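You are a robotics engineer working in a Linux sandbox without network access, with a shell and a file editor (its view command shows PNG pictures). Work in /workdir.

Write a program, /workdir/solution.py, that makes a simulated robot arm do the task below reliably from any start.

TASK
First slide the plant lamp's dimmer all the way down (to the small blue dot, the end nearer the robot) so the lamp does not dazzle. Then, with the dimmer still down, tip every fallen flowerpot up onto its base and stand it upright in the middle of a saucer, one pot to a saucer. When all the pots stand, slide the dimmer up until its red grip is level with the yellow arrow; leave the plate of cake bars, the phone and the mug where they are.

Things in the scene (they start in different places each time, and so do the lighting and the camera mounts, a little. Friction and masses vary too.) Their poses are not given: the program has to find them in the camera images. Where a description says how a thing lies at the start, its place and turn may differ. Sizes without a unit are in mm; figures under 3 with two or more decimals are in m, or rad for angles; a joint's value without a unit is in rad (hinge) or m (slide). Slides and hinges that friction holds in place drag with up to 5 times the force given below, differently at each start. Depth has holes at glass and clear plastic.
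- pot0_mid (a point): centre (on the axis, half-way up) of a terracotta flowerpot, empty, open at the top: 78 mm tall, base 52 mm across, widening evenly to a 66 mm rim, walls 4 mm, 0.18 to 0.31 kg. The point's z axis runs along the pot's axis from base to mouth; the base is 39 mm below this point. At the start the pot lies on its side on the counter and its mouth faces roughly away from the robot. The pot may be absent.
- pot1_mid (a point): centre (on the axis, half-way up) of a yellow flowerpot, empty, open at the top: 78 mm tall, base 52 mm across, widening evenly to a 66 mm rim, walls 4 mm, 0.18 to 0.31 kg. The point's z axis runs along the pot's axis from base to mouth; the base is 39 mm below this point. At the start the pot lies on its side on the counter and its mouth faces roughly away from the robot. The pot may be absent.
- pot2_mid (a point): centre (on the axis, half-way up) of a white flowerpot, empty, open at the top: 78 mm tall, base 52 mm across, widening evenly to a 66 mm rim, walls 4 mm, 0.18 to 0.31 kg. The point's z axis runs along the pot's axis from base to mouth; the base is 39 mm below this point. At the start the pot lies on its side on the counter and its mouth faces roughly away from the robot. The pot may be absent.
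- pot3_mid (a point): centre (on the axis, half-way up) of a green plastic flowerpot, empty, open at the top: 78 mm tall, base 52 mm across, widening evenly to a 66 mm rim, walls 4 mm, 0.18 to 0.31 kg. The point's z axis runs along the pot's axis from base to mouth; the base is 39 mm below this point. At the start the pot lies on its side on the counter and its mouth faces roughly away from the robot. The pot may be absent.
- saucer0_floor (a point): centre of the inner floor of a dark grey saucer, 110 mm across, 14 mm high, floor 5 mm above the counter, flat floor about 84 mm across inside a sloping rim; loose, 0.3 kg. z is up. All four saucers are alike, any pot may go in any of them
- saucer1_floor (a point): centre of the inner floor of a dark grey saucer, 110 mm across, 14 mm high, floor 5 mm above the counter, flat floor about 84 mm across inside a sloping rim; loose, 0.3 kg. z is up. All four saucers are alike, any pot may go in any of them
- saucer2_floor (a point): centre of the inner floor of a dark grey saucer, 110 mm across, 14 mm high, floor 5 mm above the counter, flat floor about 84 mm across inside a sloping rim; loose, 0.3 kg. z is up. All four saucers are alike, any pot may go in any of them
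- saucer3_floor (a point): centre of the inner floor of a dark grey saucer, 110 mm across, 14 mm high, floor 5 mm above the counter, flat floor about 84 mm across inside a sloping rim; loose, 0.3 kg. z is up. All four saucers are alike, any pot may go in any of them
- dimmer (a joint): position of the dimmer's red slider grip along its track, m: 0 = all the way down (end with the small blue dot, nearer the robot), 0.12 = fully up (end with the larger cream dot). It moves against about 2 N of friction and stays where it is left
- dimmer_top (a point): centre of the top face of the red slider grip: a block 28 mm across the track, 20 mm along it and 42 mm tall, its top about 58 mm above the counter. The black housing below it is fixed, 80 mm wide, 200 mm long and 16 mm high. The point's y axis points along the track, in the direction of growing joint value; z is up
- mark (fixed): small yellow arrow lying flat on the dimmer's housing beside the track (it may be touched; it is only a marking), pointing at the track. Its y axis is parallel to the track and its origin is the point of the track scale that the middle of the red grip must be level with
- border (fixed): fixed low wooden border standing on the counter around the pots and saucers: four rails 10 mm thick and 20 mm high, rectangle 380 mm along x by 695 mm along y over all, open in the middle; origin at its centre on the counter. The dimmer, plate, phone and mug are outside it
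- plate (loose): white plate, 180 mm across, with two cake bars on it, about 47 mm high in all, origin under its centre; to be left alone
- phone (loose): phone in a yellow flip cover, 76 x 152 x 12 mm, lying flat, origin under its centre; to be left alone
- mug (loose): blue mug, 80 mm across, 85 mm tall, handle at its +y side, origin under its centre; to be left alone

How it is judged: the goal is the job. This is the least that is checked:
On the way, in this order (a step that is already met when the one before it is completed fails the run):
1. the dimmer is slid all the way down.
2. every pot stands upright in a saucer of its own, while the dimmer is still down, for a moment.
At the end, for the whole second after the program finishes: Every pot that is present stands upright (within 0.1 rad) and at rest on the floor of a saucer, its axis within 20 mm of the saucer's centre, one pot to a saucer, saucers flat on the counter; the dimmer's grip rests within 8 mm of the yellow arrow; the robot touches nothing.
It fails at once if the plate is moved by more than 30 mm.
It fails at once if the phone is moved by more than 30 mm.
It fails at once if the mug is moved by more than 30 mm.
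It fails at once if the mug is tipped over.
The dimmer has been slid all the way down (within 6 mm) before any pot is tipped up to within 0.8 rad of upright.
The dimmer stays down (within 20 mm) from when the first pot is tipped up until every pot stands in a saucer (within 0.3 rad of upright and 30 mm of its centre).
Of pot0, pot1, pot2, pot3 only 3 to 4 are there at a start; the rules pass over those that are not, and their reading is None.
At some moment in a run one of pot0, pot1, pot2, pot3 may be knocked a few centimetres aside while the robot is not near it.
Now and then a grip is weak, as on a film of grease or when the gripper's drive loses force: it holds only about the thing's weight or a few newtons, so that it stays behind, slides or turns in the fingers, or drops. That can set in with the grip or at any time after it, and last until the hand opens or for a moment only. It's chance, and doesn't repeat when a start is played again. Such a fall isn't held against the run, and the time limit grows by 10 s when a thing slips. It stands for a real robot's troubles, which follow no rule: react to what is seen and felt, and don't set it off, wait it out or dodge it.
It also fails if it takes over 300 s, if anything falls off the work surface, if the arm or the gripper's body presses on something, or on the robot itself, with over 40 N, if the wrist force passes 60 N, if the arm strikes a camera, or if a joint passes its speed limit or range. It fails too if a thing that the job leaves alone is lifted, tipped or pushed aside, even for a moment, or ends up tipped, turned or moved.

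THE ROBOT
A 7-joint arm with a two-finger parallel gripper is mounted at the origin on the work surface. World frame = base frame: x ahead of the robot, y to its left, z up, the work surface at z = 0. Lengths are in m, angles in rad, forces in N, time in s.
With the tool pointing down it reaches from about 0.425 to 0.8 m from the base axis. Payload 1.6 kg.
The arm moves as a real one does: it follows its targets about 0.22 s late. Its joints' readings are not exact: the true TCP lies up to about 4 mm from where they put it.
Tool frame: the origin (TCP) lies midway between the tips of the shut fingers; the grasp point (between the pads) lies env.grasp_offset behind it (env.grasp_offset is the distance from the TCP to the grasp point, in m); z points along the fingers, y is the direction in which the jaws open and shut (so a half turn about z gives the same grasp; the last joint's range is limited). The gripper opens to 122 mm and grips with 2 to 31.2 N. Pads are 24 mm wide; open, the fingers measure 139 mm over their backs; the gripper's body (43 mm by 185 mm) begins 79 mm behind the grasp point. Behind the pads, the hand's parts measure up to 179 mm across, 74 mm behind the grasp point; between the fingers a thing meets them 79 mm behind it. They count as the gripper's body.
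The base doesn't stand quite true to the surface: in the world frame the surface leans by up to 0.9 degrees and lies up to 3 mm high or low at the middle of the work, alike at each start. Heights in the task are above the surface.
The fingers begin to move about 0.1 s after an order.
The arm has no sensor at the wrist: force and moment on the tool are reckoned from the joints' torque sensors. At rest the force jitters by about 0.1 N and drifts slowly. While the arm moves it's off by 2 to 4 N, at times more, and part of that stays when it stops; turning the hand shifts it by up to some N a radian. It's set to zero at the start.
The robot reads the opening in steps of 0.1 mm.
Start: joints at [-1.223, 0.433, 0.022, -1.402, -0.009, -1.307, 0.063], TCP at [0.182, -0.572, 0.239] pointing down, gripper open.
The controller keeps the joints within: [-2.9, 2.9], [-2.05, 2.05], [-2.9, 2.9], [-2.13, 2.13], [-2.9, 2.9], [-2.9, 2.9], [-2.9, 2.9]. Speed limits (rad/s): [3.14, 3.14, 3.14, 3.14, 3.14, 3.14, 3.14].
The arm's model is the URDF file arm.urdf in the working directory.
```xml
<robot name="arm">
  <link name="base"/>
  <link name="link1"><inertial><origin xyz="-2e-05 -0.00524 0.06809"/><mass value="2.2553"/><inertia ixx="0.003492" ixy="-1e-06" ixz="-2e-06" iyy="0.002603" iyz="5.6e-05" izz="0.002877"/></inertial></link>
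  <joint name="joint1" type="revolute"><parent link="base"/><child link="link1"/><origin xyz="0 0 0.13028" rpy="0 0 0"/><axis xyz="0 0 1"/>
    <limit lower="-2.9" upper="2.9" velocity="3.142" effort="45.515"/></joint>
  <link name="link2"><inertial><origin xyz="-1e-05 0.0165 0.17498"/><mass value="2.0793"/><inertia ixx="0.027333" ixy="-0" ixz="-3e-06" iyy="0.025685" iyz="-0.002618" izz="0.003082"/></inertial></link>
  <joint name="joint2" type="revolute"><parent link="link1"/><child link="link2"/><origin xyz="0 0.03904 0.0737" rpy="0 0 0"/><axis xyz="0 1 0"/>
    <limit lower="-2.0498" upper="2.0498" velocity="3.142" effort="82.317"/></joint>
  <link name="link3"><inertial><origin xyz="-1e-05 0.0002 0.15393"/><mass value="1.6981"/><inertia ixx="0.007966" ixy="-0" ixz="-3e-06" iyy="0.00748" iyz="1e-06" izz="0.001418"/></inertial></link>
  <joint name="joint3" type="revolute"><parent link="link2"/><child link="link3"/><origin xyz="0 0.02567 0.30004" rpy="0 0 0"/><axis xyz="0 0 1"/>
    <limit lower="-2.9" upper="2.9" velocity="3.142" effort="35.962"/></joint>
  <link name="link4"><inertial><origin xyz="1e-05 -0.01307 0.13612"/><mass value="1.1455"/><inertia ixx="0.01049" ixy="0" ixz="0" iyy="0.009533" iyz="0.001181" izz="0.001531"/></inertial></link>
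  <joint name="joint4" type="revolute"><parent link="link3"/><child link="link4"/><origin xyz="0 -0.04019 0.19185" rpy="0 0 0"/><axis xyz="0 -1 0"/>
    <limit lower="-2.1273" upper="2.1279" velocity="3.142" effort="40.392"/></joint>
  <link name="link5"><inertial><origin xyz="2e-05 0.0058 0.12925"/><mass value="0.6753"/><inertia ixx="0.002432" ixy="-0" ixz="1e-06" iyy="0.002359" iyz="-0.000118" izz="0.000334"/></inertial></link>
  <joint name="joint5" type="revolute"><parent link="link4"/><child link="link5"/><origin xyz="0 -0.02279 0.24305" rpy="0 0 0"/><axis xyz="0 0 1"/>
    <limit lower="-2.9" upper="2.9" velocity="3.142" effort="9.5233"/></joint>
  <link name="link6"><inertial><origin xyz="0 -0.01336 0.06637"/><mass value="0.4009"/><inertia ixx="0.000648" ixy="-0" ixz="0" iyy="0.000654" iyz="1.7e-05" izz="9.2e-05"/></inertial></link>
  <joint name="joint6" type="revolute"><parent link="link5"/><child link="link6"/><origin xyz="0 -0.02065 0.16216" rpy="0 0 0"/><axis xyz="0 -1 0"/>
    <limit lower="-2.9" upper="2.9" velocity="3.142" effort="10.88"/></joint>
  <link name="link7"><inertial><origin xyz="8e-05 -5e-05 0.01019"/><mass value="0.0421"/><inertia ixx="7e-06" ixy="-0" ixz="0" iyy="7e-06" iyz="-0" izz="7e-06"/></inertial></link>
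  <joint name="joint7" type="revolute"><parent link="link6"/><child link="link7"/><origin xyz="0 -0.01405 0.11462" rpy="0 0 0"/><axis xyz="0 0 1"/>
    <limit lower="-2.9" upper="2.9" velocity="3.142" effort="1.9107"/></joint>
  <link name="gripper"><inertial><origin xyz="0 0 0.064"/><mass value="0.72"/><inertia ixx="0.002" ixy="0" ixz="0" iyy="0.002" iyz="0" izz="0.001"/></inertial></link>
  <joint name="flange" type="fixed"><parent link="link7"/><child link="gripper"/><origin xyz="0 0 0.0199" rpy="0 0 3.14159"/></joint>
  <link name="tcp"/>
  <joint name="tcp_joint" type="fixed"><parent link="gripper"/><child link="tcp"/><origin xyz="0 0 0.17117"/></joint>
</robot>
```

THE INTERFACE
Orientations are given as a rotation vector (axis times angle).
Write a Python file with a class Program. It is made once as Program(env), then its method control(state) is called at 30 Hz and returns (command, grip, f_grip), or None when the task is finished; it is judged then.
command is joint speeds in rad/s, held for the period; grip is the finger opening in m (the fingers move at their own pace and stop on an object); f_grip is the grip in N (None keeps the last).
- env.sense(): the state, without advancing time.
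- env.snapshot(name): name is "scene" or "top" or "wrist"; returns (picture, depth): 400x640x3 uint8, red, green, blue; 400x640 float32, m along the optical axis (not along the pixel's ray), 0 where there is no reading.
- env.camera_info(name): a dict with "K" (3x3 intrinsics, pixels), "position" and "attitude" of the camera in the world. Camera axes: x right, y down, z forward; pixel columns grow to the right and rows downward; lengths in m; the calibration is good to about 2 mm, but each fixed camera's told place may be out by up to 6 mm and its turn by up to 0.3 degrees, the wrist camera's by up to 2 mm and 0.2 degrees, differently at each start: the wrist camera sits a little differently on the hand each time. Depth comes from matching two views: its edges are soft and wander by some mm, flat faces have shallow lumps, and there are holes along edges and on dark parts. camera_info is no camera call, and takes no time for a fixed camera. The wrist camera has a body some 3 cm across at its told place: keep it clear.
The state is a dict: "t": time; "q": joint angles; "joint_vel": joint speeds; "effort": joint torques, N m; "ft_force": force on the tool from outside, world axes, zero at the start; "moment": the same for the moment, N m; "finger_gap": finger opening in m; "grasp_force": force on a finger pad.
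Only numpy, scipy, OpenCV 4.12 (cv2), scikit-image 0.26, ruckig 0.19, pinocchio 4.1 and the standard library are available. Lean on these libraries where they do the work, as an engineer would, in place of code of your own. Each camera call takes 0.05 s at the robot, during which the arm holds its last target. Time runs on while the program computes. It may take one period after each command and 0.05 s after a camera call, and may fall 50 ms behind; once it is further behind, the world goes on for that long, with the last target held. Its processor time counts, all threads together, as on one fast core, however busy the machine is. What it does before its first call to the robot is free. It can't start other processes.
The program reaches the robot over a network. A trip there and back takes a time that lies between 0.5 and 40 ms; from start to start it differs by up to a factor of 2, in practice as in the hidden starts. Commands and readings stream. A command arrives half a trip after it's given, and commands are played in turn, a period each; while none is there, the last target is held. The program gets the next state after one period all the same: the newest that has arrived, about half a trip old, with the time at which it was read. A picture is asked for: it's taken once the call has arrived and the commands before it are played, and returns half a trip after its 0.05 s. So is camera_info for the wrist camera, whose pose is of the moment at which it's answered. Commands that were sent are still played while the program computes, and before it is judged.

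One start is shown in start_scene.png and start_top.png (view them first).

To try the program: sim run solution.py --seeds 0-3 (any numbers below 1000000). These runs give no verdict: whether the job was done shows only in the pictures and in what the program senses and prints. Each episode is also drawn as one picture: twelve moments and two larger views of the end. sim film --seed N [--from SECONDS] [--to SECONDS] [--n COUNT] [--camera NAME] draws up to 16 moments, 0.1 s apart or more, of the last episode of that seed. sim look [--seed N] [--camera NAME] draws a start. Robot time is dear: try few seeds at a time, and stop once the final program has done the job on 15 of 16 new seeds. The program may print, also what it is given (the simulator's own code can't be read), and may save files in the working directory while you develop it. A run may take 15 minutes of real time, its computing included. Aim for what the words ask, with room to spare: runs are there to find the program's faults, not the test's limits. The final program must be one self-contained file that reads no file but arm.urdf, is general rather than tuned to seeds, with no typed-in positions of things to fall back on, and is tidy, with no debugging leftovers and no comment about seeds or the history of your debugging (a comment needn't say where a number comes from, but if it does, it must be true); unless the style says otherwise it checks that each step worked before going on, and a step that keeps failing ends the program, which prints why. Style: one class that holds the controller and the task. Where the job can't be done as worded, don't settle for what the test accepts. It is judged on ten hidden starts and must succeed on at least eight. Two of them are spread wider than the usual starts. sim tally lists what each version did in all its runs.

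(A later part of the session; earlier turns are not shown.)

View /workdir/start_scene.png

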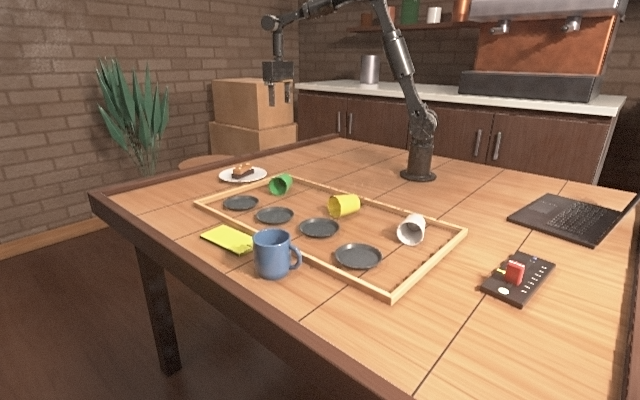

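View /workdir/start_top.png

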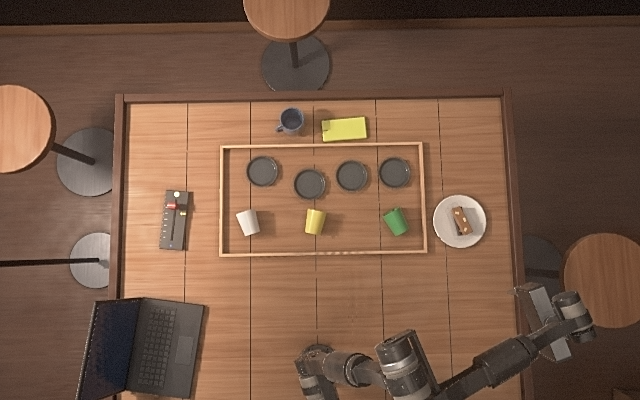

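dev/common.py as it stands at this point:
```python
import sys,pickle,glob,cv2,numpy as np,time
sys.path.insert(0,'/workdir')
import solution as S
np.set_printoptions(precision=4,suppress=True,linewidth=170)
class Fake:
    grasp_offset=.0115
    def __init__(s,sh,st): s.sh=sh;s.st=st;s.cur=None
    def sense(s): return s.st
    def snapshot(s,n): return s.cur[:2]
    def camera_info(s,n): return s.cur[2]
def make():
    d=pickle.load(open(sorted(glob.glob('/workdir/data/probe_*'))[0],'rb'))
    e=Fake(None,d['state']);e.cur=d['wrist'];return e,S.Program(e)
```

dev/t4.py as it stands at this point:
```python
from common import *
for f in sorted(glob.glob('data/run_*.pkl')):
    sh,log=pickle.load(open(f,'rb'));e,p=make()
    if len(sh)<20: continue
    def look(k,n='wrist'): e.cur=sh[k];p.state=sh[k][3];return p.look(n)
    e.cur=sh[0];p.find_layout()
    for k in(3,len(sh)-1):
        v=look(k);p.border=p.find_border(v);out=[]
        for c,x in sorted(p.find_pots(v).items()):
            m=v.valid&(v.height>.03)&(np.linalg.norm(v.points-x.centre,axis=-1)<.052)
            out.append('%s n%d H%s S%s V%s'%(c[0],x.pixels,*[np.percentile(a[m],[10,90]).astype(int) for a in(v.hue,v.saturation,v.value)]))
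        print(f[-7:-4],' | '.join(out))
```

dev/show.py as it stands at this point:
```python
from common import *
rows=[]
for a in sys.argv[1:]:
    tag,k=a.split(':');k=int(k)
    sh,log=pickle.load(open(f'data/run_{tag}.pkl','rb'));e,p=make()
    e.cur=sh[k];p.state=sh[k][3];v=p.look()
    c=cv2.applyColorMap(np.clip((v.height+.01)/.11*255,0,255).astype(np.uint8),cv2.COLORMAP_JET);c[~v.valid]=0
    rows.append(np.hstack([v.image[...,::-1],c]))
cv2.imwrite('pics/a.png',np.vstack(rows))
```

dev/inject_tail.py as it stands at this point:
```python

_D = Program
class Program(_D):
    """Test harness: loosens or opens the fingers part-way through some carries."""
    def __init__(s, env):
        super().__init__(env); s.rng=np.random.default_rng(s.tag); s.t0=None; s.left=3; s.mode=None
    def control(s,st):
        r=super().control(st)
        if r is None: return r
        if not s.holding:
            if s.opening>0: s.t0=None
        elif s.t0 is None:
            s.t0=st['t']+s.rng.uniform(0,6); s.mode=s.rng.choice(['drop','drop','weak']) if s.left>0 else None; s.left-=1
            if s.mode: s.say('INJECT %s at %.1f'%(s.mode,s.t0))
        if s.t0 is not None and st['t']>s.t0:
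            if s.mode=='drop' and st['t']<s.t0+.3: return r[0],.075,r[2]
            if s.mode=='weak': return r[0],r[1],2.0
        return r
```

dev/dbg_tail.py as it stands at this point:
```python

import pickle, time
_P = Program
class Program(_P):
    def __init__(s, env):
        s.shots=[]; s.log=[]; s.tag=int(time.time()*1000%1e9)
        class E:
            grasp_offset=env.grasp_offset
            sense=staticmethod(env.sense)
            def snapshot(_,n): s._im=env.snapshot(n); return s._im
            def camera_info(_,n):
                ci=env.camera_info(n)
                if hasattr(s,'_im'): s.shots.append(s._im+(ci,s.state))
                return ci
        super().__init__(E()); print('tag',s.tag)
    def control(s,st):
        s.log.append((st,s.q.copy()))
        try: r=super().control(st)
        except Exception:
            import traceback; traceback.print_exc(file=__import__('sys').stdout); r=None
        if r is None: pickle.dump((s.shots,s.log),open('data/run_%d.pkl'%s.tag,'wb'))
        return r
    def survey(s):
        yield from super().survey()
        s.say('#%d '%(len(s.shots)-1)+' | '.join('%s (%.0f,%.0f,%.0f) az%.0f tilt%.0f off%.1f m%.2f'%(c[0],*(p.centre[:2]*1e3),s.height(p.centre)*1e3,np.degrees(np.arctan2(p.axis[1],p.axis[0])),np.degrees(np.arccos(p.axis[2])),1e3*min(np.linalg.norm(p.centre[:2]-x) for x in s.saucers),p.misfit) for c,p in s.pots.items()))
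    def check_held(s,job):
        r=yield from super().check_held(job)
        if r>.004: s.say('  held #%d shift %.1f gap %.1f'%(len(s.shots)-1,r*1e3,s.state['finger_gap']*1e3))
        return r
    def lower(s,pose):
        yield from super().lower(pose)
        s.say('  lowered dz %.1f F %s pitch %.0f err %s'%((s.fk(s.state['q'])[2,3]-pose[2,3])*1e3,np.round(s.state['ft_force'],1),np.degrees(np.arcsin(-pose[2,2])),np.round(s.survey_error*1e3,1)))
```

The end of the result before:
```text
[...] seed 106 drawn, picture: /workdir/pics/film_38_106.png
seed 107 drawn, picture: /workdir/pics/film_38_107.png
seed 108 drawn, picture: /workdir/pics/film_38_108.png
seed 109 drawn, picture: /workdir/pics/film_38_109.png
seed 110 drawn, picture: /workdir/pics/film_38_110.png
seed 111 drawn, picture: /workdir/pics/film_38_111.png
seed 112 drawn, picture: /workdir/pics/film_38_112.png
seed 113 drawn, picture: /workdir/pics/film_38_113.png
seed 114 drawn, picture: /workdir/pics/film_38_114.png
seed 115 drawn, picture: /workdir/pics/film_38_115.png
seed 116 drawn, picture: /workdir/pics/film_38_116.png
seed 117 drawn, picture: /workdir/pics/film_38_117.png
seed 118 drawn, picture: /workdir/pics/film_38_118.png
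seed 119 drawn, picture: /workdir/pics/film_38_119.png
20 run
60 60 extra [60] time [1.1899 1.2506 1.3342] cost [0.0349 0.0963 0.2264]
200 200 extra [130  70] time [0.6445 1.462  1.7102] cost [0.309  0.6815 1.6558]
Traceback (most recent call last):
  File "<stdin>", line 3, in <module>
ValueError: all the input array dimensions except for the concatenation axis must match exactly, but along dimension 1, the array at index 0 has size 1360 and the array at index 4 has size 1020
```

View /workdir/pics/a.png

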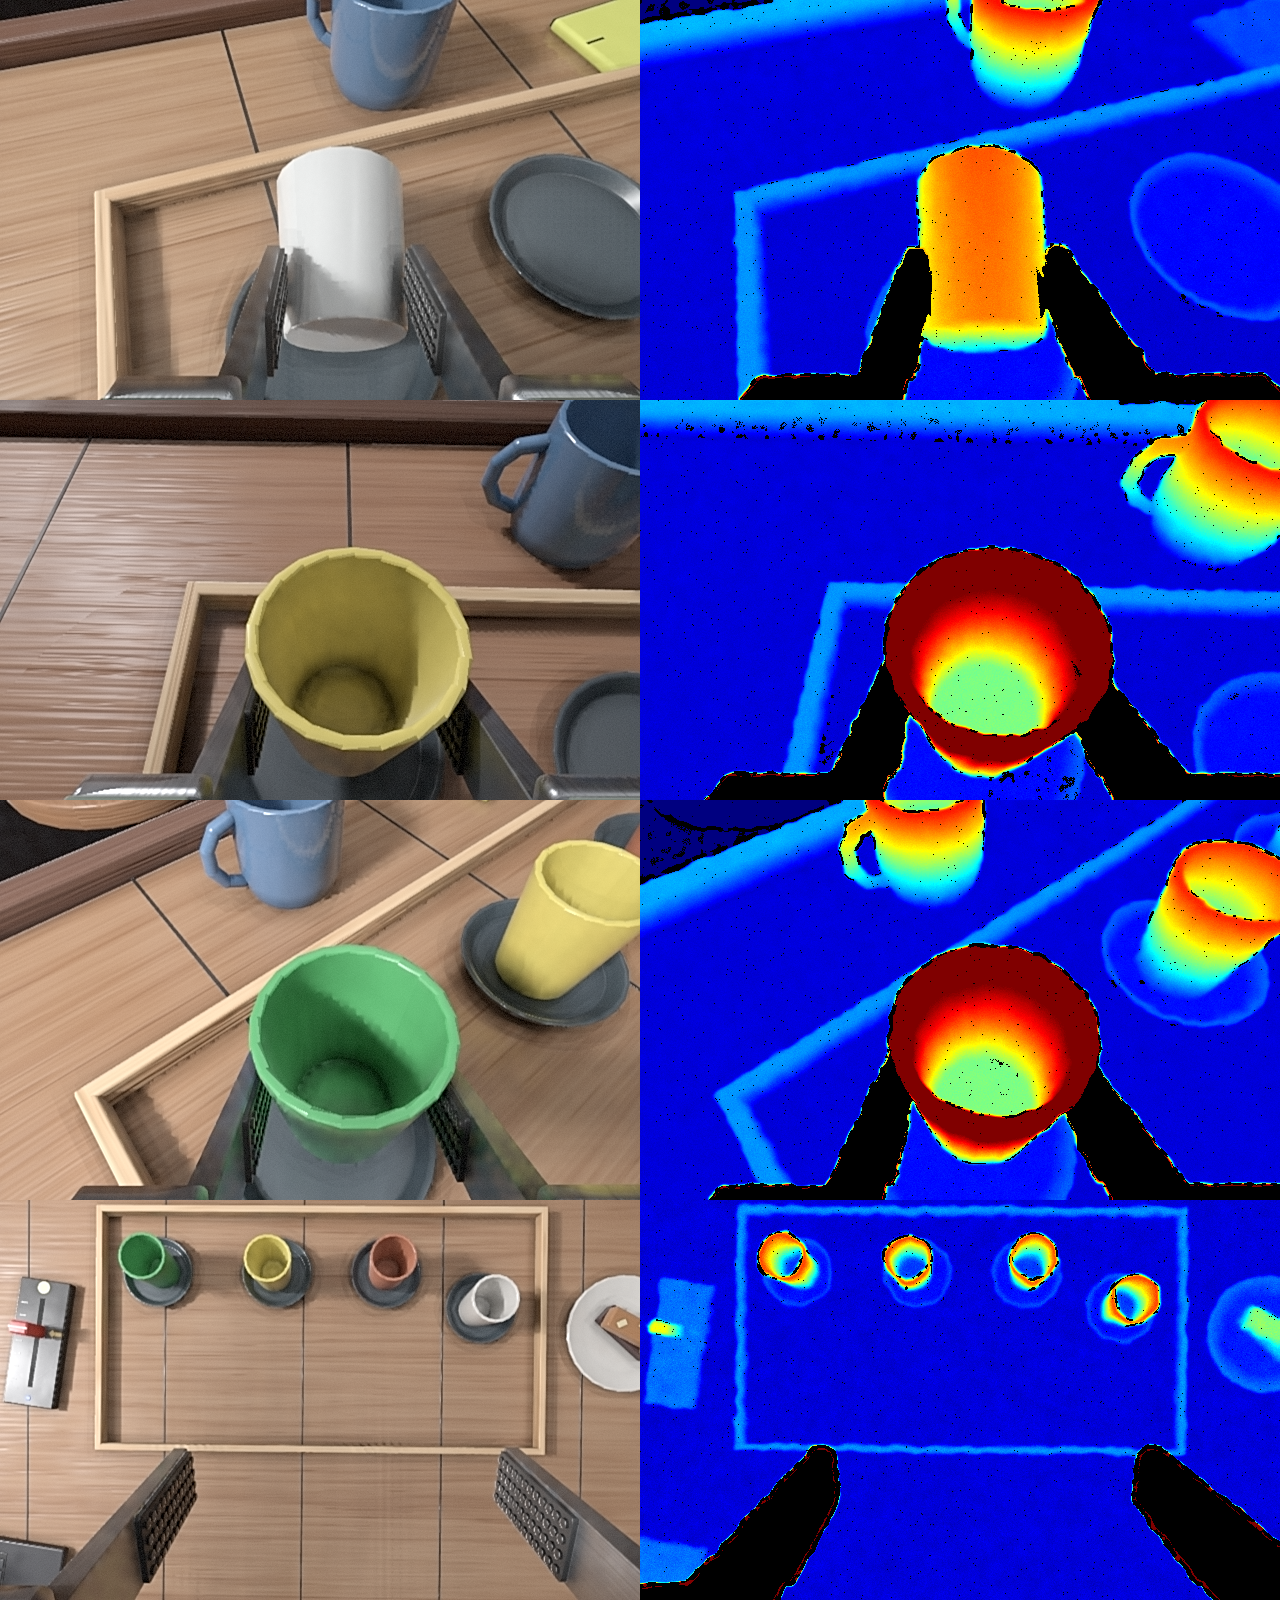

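```bash
cd /workdir; python - <<'E'
import pickle,glob,cv2,numpy as np
D=[pickle.load(open(f,'rb'))[0] for f in sorted(glob.glob('data/run_*'))]
ims=[d[1][0][110:290,150:490,::-1] for d in D];ims+=[ims[0]*0]
cv2.imwrite('pics/a.png',np.vstack([np.hstack(ims[i:i+4]) for i in range(0,20,4)]))
E
cat > dev/t5.py <<'E'
from common import *
for f in sorted(glob.glob('data/run_*.pkl'))+sorted(glob.glob('data/old/run_*.pkl')):
    sh,log=pickle.load(open(f,'rb'));e,p=make();e.cur=sh[0];p.find_layout();v=p.look('top')
    around=v.valid&~p.inside_border(v.points,.02)&p.inside_border(v.points,.3)
    h=cv2.medianBlur(np.where(v.valid,v.height,0).astype(np.float32),3)
    dark=cv2.blur((v.value<.7*np.median(v.value[around])).astype(np.float32),(19,19))
    print([(int(g.sum()),round(h[g].max()*1e3),round(float(dark[g].mean()),2),int(v.saturation[g].mean())) for g in p.blobs(around&p.is_red(v)&(abs(h-.04)<.035),8)],p.border)
E
python dev/t5.py; mv data/run_* data/old
sed -i 's/s.rng.uniform(0,6); s.mode=s.rng.choice(\[.drop.,.drop.,.weak.\])/s.rng.uniform(1.5,4.2); s.mode=s.rng.choice(["drop","drop","weak"])/; s/s.left=3/s.left=4/; s/return r\[0\],.075,r\[2\]/return r[0],.085,r[2]/' dev/inject_tail.py
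sed -i 's/s.tag=int(time.time()\*1000%1e9)/s.tag=int(time.time()*1e6%1e9)/' dev/dbg_tail.py
cat solution.py dev/dbg_tail.py dev/inject_tail.py > dev/inj.py; sim run dev/inj.py --seeds 116-118 --film
```

View /workdir/pics/a.png

```text
[(52, 50, 0.68, 115)] [ 0.546 -0.032]
[(81, 52, 0.55, 121)] [ 0.55  -0.024]
[(55, 57, 0.66, 118)] [ 0.558 -0.016]
[(79, 53, 0.78, 116)] [ 0.542 -0.02 ]
[(83, 53, 0.71, 114)] [ 0.558 -0.012]
[(57, 53, 0.27, 109)] [ 0.55  -0.024]
[(73, 55, 0.69, 109)] [ 0.55  -0.032]
[(49, 46, 0.16, 123)] [ 0.55  -0.028]
[(68, 53, 0.41, 118)] [ 0.55  -0.032]
[(69, 52, 0.61, 125)] [ 0.55  -0.028]
[(69, 50, 0.36, 125)] [ 0.538 -0.024]
[(53, 58, 0.54, 124)] [ 0.55  -0.012]
[(73, 51, 0.52, 120)] [ 0.542 -0.028]
[(48, 53, 0.15, 118)] [ 0.558 -0.02 ]
[(20, 50, 0.15, 104)] [ 0.546 -0.028]
[(41, 53, 0.26, 123)] [ 0.546 -0.012]
[(73, 51, 0.48, 120)] [ 0.546 -0.016]
[(67, 54, 0.26, 120)] [ 0.546 -0.02 ]
[(79, 60, 0.69, 114)] [ 0.55  -0.016]
[(89, 52, 0.31, 113)] [ 0.55  -0.024]
[(72, 56, 0.69, 122)] [ 0.546 -0.016]
[(89, 52, 0.31, 113)] [ 0.55  -0.024]
[(72, 56, 0.69, 122)] [ 0.546 -0.016]
[(72, 56, 0.69, 122)] [ 0.546 -0.016]
[(55, 54, 0.23, 132)] [ 0.554 -0.02 ]
[(89, 52, 0.31, 113)] [ 0.55  -0.024]
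[(59, 51, 0.19, 116)] [ 0.55  -0.028]
[(59, 57, 0.16, 113)] [ 0.546 -0.02 ]
[(59, 49, 0.54, 122)] [ 0.55 -0.02]
seed 116: stopped at 164.87 s: the program stopped with an error, or used up its computing time (164.87 s, 7.97 s of it while the program computed)
  peaks (forces smoothed over 0.04 s; joint_speed as a share of its limit): {'wrist_N': 21.8, 'joint_speed': 0.51}
  printed:
    Traceback (most recent call last):
      File "/workdir/dev/inj.py", line 990, in control
        r=super().control(st)
      File "/workdir/dev/inj.py", line 971, in control
        if r is None: pickle.dump((s.shots,s.log),open('data/run_%d.pkl'%s.tag,'wb'))
                      ~~~~~~~~~~~^^^^^^^^^^^^^^^^^^^^^^^^^^^^^^^^^^^^^^^^^^^^^^^^^^^^
    OSError: [Errno 27] File too large
    tag 674718189
      4.5 s  dimmer at 49.3 mm, wanted 0.0 mm
     16.4 s  dimmer at 0.0 mm, wanted 0.0 mm
     18.8 s  #3 y (523,223,29) az25 tilt86 off147.6 m0.12 | w (519,21,29) az-10 tilt84 off136.3 m0.12 | t (436,-213,29) az1 tilt84 off176.1 m0.15 | g (465,-80,29) az17 tilt85 off165.6 m0.09
     18.8 s  moving the yellow pot to a saucer
     29.1 s  INJECT weak at 33.0
     29.9 s    held #6 shift 10.4 gap 58.4
     35.1 s    lowered dz -7.8 F [-2.8  1.1  5.1] pitch 56 err [-6.4  6.4]
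     35.2 s    held #8 shift 8.9 gap 60.2
     39.0 s  #9 y (518,217,29) az22 tilt85 off153.6 m0.12 | t (437,-213,28) az2 tilt84 off175.0 m0.17 | w (520,21,29) az-8 tilt85 off136.1 m0.12 | g (466,-79,29) az18 tilt84 off164.8 m0.10
     39.0 s  moving the yellow pot to a saucer
     48.9 s  INJECT drop at 50.7
     51.8 s  setback: the pot has slipped out of the fingers
     55.5 s  #13 y (544,226,29) az21 tilt85 off126.5 m0.11 | w (556,-34,29) az7 tilt86 off101.4 m0.13 | t (437,-213,28) az2 tilt83 off176.5 m0.16 | g (465,-79,29) az19 tilt85 off167.0 m0.12
     55.5 s  moving the yellow pot to a saucer
     65.4 s  INJECT weak at 69.4
     72.5 s    lowered dz -1.4 F [-1.4  0.7  4.2] pitch 51 err [-6.8  4.2]
     76.6 s  #19 w (556,-34,29) az6 tilt86 off101.8 m0.13 | t (436,-214,28) az1 tilt83 off175.9 m0.18 | y (670,241,45) az125 tilt2 off2.4 m0.18 | g (465,-78,29) az18 tilt85 off167.1 m0.11
     76.6 s  moving the terracotta pot to a saucer
     86.0 s  INJECT drop at 89.9
     91.7 s    held #23 shift 39.2 gap 63.2
     91.7 s  the pot has shifted in the fingers
     96.5 s    lowered dz 0.9 F [-4.7  2.7  9.3] pitch 59 err [0.5 7.8]
    100.3 s  #26 w (555,-34,29) az6 tilt86 off102.1 m0.12 | y (669,242,42) az-130 tilt1 off3.0 m0.19 | g (465,-79,29) az18 tilt85 off167.0 m0.11 | t (605,-261,45) az-91 tilt2 off3.4 m0.28
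    100.3 s  moving the white pot to a saucer
    119.7 s    lowered dz 0.2 F [-2.   1.3  8.9] pitch 30 err [-1.2  4.9]
    124.9 s  #32 y (670,241,45) az126 tilt2 off2.1 m0.18 | g (464,-79,28) az17 tilt85 off168.1 m0.12 | t (605,-260,46) az-91 tilt4 off4.1 m0.23 | w (640,88,47) az76 tilt8 off0.9 m0.26
    124.9 s  moving the green pot to a saucer
    143.9 s    lowered dz 0.9 F [-5.1  1.8 11.9] pitch 50 err [-3.8  6.5]
    147.7 s  #38 y (671,240,45) az136 tilt3 off2.4 m0.13 | t (604,-261,45) az-11 tilt2 off3.5 m0.25 | w (640,89,46) az72 tilt5 off1.7 m0.26 | g (631,-104,45) az-4 tilt3 off1.1 m0.20
    151.3 s  dimmer at 1.5 mm, wanted 68.6 mm
    162.4 s  dimmer at 66.5 mm, wanted 68.6 mm
    164.8 s  #41 y (670,242,40) az175 tilt2 off3.2 m0.16 | t (605,-260,45) az-72 tilt2 off3.9 m0.28 | w (641,89,46) az84 tilt5 off1.9 m0.21 | g (631,-102,46) az12 tilt3 off0.9 m0.21
    164.8 s  done
seed 117: stopped at 169.52 s: the program stopped with an error, or used up its computing time (169.52 s, 8.37 s of it while the program computed)
  peaks (forces smoothed over 0.04 s; joint_speed as a share of its limit): {'wrist_N': 25.05, 'joint_speed': 0.48}
  printed:
    Traceback (most recent call last):
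      File "/workdir/dev/inj.py", line 990, in control
        r=super().control(st)
      File "/workdir/dev/inj.py", line 971, in control
        if r is None: pickle.dump((s.shots,s.log),open('data/run_%d.pkl'%s.tag,'wb'))
                      ~~~~~~~~~~~^^^^^^^^^^^^^^^^^^^^^^^^^^^^^^^^^^^^^^^^^^^^^^^^^^^^
    OSError: [Errno 27] File too large
    tag 674660519
      4.3 s  dimmer at 91.9 mm, wanted 0.0 mm
     17.4 s  dimmer at 2.2 mm, wanted 0.0 mm
     19.7 s  #3 w (497,-162,28) az-4 tilt85 off173.9 m0.13 | t (462,229,28) az-33 tilt85 off204.4 m0.14 | y (482,-43,28) az-9 tilt84 off146.9 m0.13 | g (442,105,28) az-10 tilt85 off158.6 m0.12
     19.7 s  moving the white pot to a saucer
     28.9 s  INJECT drop at 30.5
     31.7 s  setback: the pot has slipped out of the fingers
     35.3 s  #7 y (482,-42,28) az-12 tilt85 off145.4 m0.13 | w (509,-164,28) az-3 tilt85 off164.7 m0.15 | t (463,229,28) az-34 tilt84 off202.9 m0.15 | g (442,105,28) az-10 tilt84 off156.7 m0.11
     35.3 s  moving the white pot to a saucer
     44.6 s  INJECT drop at 48.2
     49.6 s    held #11 shift 41.3 gap 63.4
     49.6 s  the pot has shifted in the fingers
     53.4 s    lowered dz -0.1 F [-2.8  3.6  9.3] pitch 55 err [2.7 5.5]
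     57.0 s  #14 t (471,262,28) az-36 tilt86 off198.6 m0.15 | y (481,-42,28) az-10 tilt84 off146.2 m0.15 | g (442,105,28) az-11 tilt85 off157.1 m0.13 | w (647,-262,46) az11 tilt5 off1.8 m0.26
     57.0 s  moving the yellow pot to a saucer
     66.3 s  INJECT drop at 69.3
     71.2 s    held #18 shift 92.7 gap 53.6
     71.2 s  the pot has shifted in the fingers
     75.6 s    held #19 shift 13.9 gap 53.6
     75.6 s  the pot has shifted in the fingers
     82.6 s    lowered dz -0.1 F [-3.1  2.6  9.4] pitch 62 err [0.6 6.4]
     86.4 s  #22 t (470,262,28) az-37 tilt86 off199.5 m0.16 | y (554,-149,29) az-16 tilt85 off130.5 m0.16 | w (647,-262,46) az-25 tilt4 off1.9 m0.23 | g (442,105,28) az-10 tilt85 off157.0 m0.11
     86.4 s  moving the yellow pot to a saucer
     96.5 s  INJECT drop at 99.8
     97.4 s    held #25 shift 5.6 gap 59.8
    101.2 s    held #26 shift 46.2 gap 65.4
    101.2 s  the pot has shifted in the fingers
    105.8 s    lowered dz 0.0 F [-3.5  2.7  9.9] pitch 43 err [0.  7.3]
    109.8 s  #29 t (470,262,28) az-35 tilt85 off199.1 m0.18 | w (647,-261,46) az-3 tilt4 off1.5 m0.23 | g (442,106,28) az-10 tilt85 off157.6 m0.12 | y (675,-98,45) az36 tilt3 off0.9 m0.23
    109.8 s  moving the green pot to a saucer
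    127.6 s    lowered dz 0.7 F [-2.   1.1  9.3] pitch 50 err [0.5 6.1]
    131.5 s  #35 t (469,262,28) az-35 tilt85 off199.9 m0.17 | w (646,-261,46) az5 tilt4 off1.3 m0.26 | y (676,-98,46) az65 tilt4 off1.4 m0.28 | g (593,56,46) az73 tilt4 off0.4 m0.23
    131.5 s  moving the terracotta pot to a saucer
    149.0 s    lowered dz 1.6 F [-1.8  0.2  9.5] pitch 39 err [-1.3  6.4]
    153.4 s  #41 t (665,226,45) az61 tilt3 off2.2 m0.23 | w (647,-261,46) az-9 tilt3 off1.6 m0.23 | y (676,-98,45) az58 tilt3 off1.0 m0.23 | g (592,56,46) az54 tilt5 off1.1 m0.21
    156.8 s  dimmer at 2.2 mm, wanted 50.0 mm
    167.2 s  dimmer at 50.5 mm, wanted 50.0 mm
    169.5 s  #44 t (665,227,46) az5 tilt3 off2.4 m0.23 | w (647,-262,46) az-8 tilt5 off2.1 m0.25 | y (676,-98,46) az80 tilt6 off2.1 m0.27 | g (593,56,46) az82 tilt4 off0.4 m0.23
    169.5 s  done
seed 118: stopped at 200.99 s: the program stopped with an error, or used up its computing time (200.99 s, 11.8 s of it while the program computed)
  peaks (forces smoothed over 0.04 s; joint_speed as a share of its limit): {'wrist_N': 28.99, 'joint_speed': 0.49}
  printed:
    Traceback (most recent call last):
      File "/workdir/dev/inj.py", line 990, in control
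        r=super().control(st)
      File "/workdir/dev/inj.py", line 971, in control
        if r is None: pickle.dump((s.shots,s.log),open('data/run_%d.pkl'%s.tag,'wb'))
                      ~~~~~~~~~~~^^^^^^^^^^^^^^^^^^^^^^^^^^^^^^^^^^^^^^^^^^^^^^^^^^^^
    OSError: [Errno 27] File too large
    tag 674634350
      4.3 s  dimmer at 70.5 mm, wanted 0.0 mm
     15.9 s  dimmer at 1.4 mm, wanted 0.0 mm
     18.2 s  #3 t (503,-145,28) az4 tilt86 off136.6 m0.14 | y (473,49,28) az38 tilt85 off143.9 m0.16 | w (497,-45,28) az24 tilt86 off171.6 m0.14 | g (476,167,28) az2 tilt86 off156.5 m0.11
     18.2 s  moving the green pot to a saucer
     28.7 s  INJECT drop at 31.2
     32.3 s  setback: the pot has slipped out of the fingers
     36.0 s  #7 y (456,2,28) az43 tilt85 off177.1 m0.11 | t (504,-145,28) az5 tilt85 off136.0 m0.16 | w (497,-45,28) az23 tilt86 off170.9 m0.15 | g (544,166,28) az-20 tilt86 off98.3 m0.11
     36.0 s  moving the terracotta pot to a saucer
     47.0 s  INJECT drop at 49.0
     50.1 s  setback: the pot has slipped out of the fingers
     53.6 s  #11 w (497,-46,28) az25 tilt86 off171.1 m0.14 | t (532,-143,28) az10 tilt86 off108.8 m0.16 | y (457,2,28) az42 tilt86 off177.3 m0.14 | g (545,165,28) az-20 tilt85 off98.2 m0.10
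     53.6 s  moving the terracotta pot to a saucer
     63.1 s  INJECT drop at 66.4
     63.9 s    held #14 shift 9.6 gap 61.9
     67.5 s  setback: the pot has slipped out of the fingers
     71.1 s  #15 t (559,-124,35) az14 tilt71 off80.8 m0.19 | w (496,-46,28) az24 tilt85 off170.0 m0.11 | y (456,3,28) az42 tilt85 off176.9 m0.14 | g (544,165,28) az-19 tilt85 off98.2 m0.12
     71.1 s  moving the terracotta pot to a saucer
     79.8 s  INJECT drop at 82.2
     80.7 s    held #18 shift 7.1 gap 64.0
     83.3 s  setback: the pot has slipped out of the fingers
     86.8 s  #19 y (455,2,28) az41 tilt86 off176.9 m0.12 | g (544,165,28) az-20 tilt85 off97.8 m0.11 | w (497,-45,28) az25 tilt86 off173.8 m0.14 | t (515,-136,47) az8 tilt7 off132.8 m0.29
     86.8 s  moving the terracotta pot to a saucer
    101.1 s    lowered dz 0.5 F [-3.2 -2.6  6.1] pitch 51 err [0.7 4.2]
    105.7 s  #25 y (456,2,28) az41 tilt85 off176.6 m0.12 | w (496,-47,28) az26 tilt86 off175.7 m0.17 | g (544,165,28) az-19 tilt84 off98.8 m0.10 | t (646,-140,46) az-25 tilt3 off5.5 m0.28
    105.7 s  moving the green pot to a saucer
    123.2 s    lowered dz -1.7 F [-2.7 -1.6  6.5] pitch 41 err [-1.   7.4]
    127.2 s  #31 y (457,3,28) az42 tilt85 off176.4 m0.13 | w (497,-46,28) az24 tilt85 off175.6 m0.15 | g (623,228,45) az88 tilt2 off1.3 m0.19 | t (646,-139,46) az-21 tilt3 off5.4 m0.24
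    127.2 s  moving the yellow pot to a saucer
    136.9 s  setback: the hand met something on its way
    139.9 s  #34 y (456,2,28) az41 tilt85 off177.0 m0.09 | w (497,-49,28) az27 tilt86 off177.4 m0.14 | g (624,228,45) az76 tilt3 off1.5 m0.16 | t (646,-138,47) az-62 tilt6 off6.5 m0.29
    139.9 s  moving the white pot to a saucer
    158.4 s    lowered dz 0.3 F [-2.  -3.8  4.2] pitch 40 err [1.8 5. ]
    163.1 s  #40 g (622,227,46) az58 tilt4 off1.7 m0.19 | y (445,12,28) az48 tilt86 off182.4 m0.13 | w (587,-282,47) az3 tilt5 off3.9 m0.26 | t (646,-140,46) az-14 tilt5 off5.4 m0.34
    163.1 s  moving the yellow pot to a saucer
    180.5 s    lowered dz 0.5 F [-3.1 -3.6  6. ] pitch 51 err [-2.   4.7]
    184.6 s  #46 g (622,227,45) az36 tilt3 off1.1 m0.23 | w (588,-281,46) az-37 tilt3 off4.1 m0.23 | t (646,-141,46) az9 tilt4 off4.8 m0.26 | y (613,85,46) az83 tilt3 off3.3 m0.26
    188.2 s  dimmer at 1.1 mm, wanted 53.6 mm
    198.6 s  dimmer at 53.1 mm, wanted 53.6 mm
    200.9 s  #49 w (587,-281,46) az-10 tilt3 off4.4 m0.25 | g (622,227,46) az84 tilt3 off2.0 m0.18 | t (646,-141,47) az38 tilt6 off5.0 m0.31 | y (612,86,46) az64 tilt4 off3.4 m0.22
    200.9 s  done
seed 116 drawn, picture: /workdir/pics/film_41_116.png
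seed 117 drawn, picture: /workdir/pics/film_41_117.png
seed 118 drawn, picture: /workdir/pics/film_41_118.png
3 run
```

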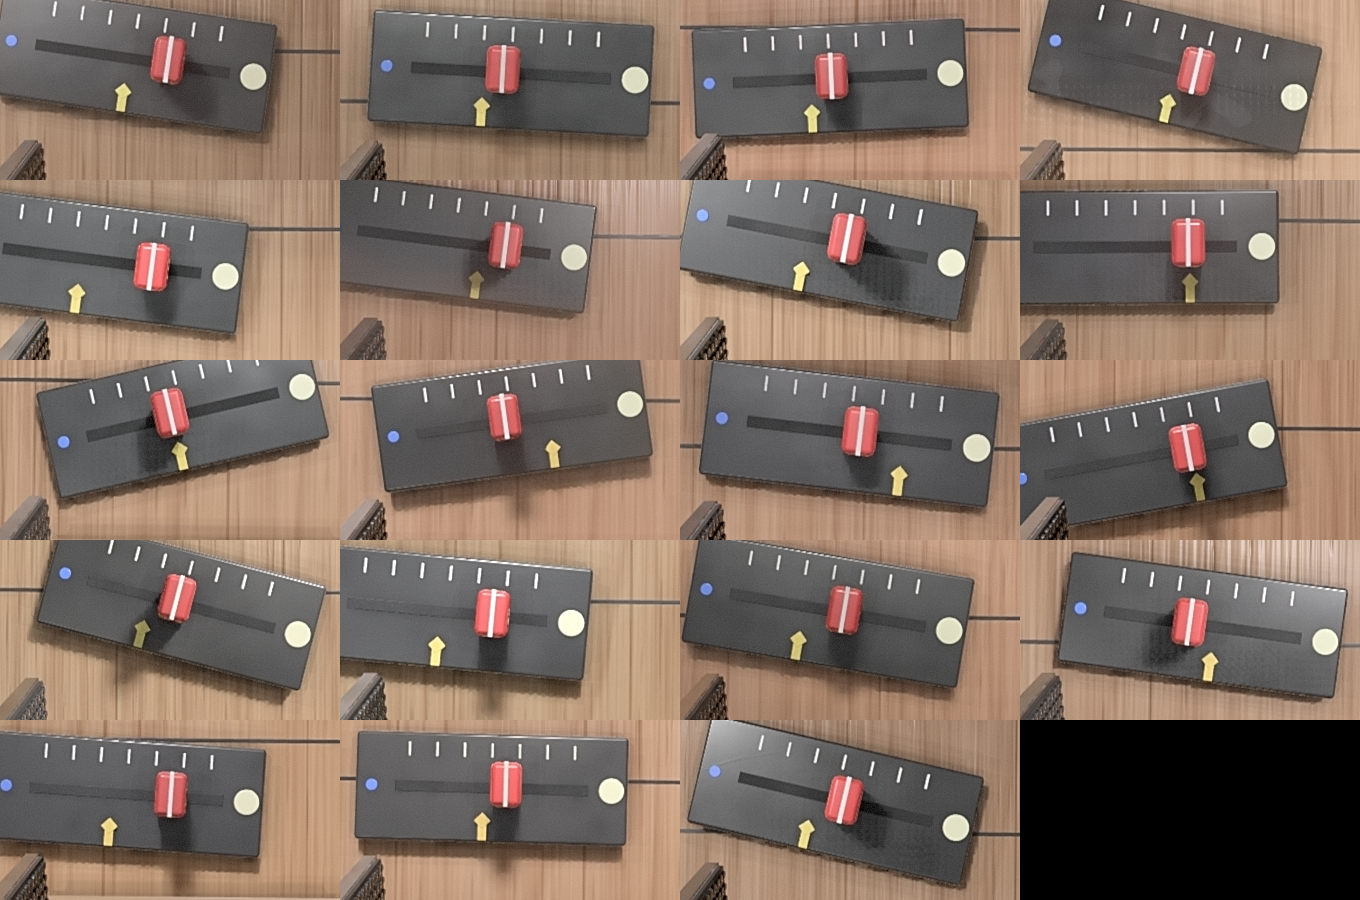

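```bash
cd /workdir; sim film --seed 118 --from 134 --to 152 --n 12 --camera wrist; rm -f data/run_*; cat > dev/t6.py <<'E'
from common import *
for f in sorted(glob.glob('data/old/run_*.pkl')):
    sh,log=pickle.load(open(f,'rb'))
    if len(sh)<20: continue
    e,p=make();e.cur=sh[0];p.find_layout();out=[]
    for k in(1,2,len(sh)-3,len(sh)-2):
        e.cur=sh[k];p.state=sh[k][3];v=p.look()
        if abs(v.origin[2]-.3)>.02: continue
        d=p.measure_dimmer(v);p.dimmer=d;p.dimmer_spot=d.centre
        near=v.valid&(np.linalg.norm(v.points[...,:2]-d.centre,axis=-1)<.1)
        top=p.blobs(near&(abs(v.height-.058)<.006),300)[0]
        st=top&(v.saturation<np.median(v.saturation[top])/2)
        g=np.median((p.project(v,st,.058)-d.centre)@d.along)
        top2=top&(v.height>np.median(v.height[top])-.0015)
        out.append('%.1f %.1f %.1f h%.1f n%d arrow %.1f'%(d.grip*1e3+60,g*1e3+60,1e3*np.mean((p.project(v,top2,.058)-d.centre)@d.along)+60,np.median(v.height[top])*1e3,st.sum(),d.arrow*1e3+60))
    print(' | '.join(out))
E
python dev/t6.py; ls -t pics | head -2
```

```text
picture: /workdir/pics/part_0_118.png
part_0_118.png
film_41_118.png
Traceback (most recent call last):
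  File "/workdir/dev/t6.py", line 9, in <module>
    d=p.measure_dimmer(v);p.dimmer=d;p.dimmer_spot=d.centre
                                                   ^^^^^^^^
AttributeError: 'NoneType' object has no attribute 'centre'
```

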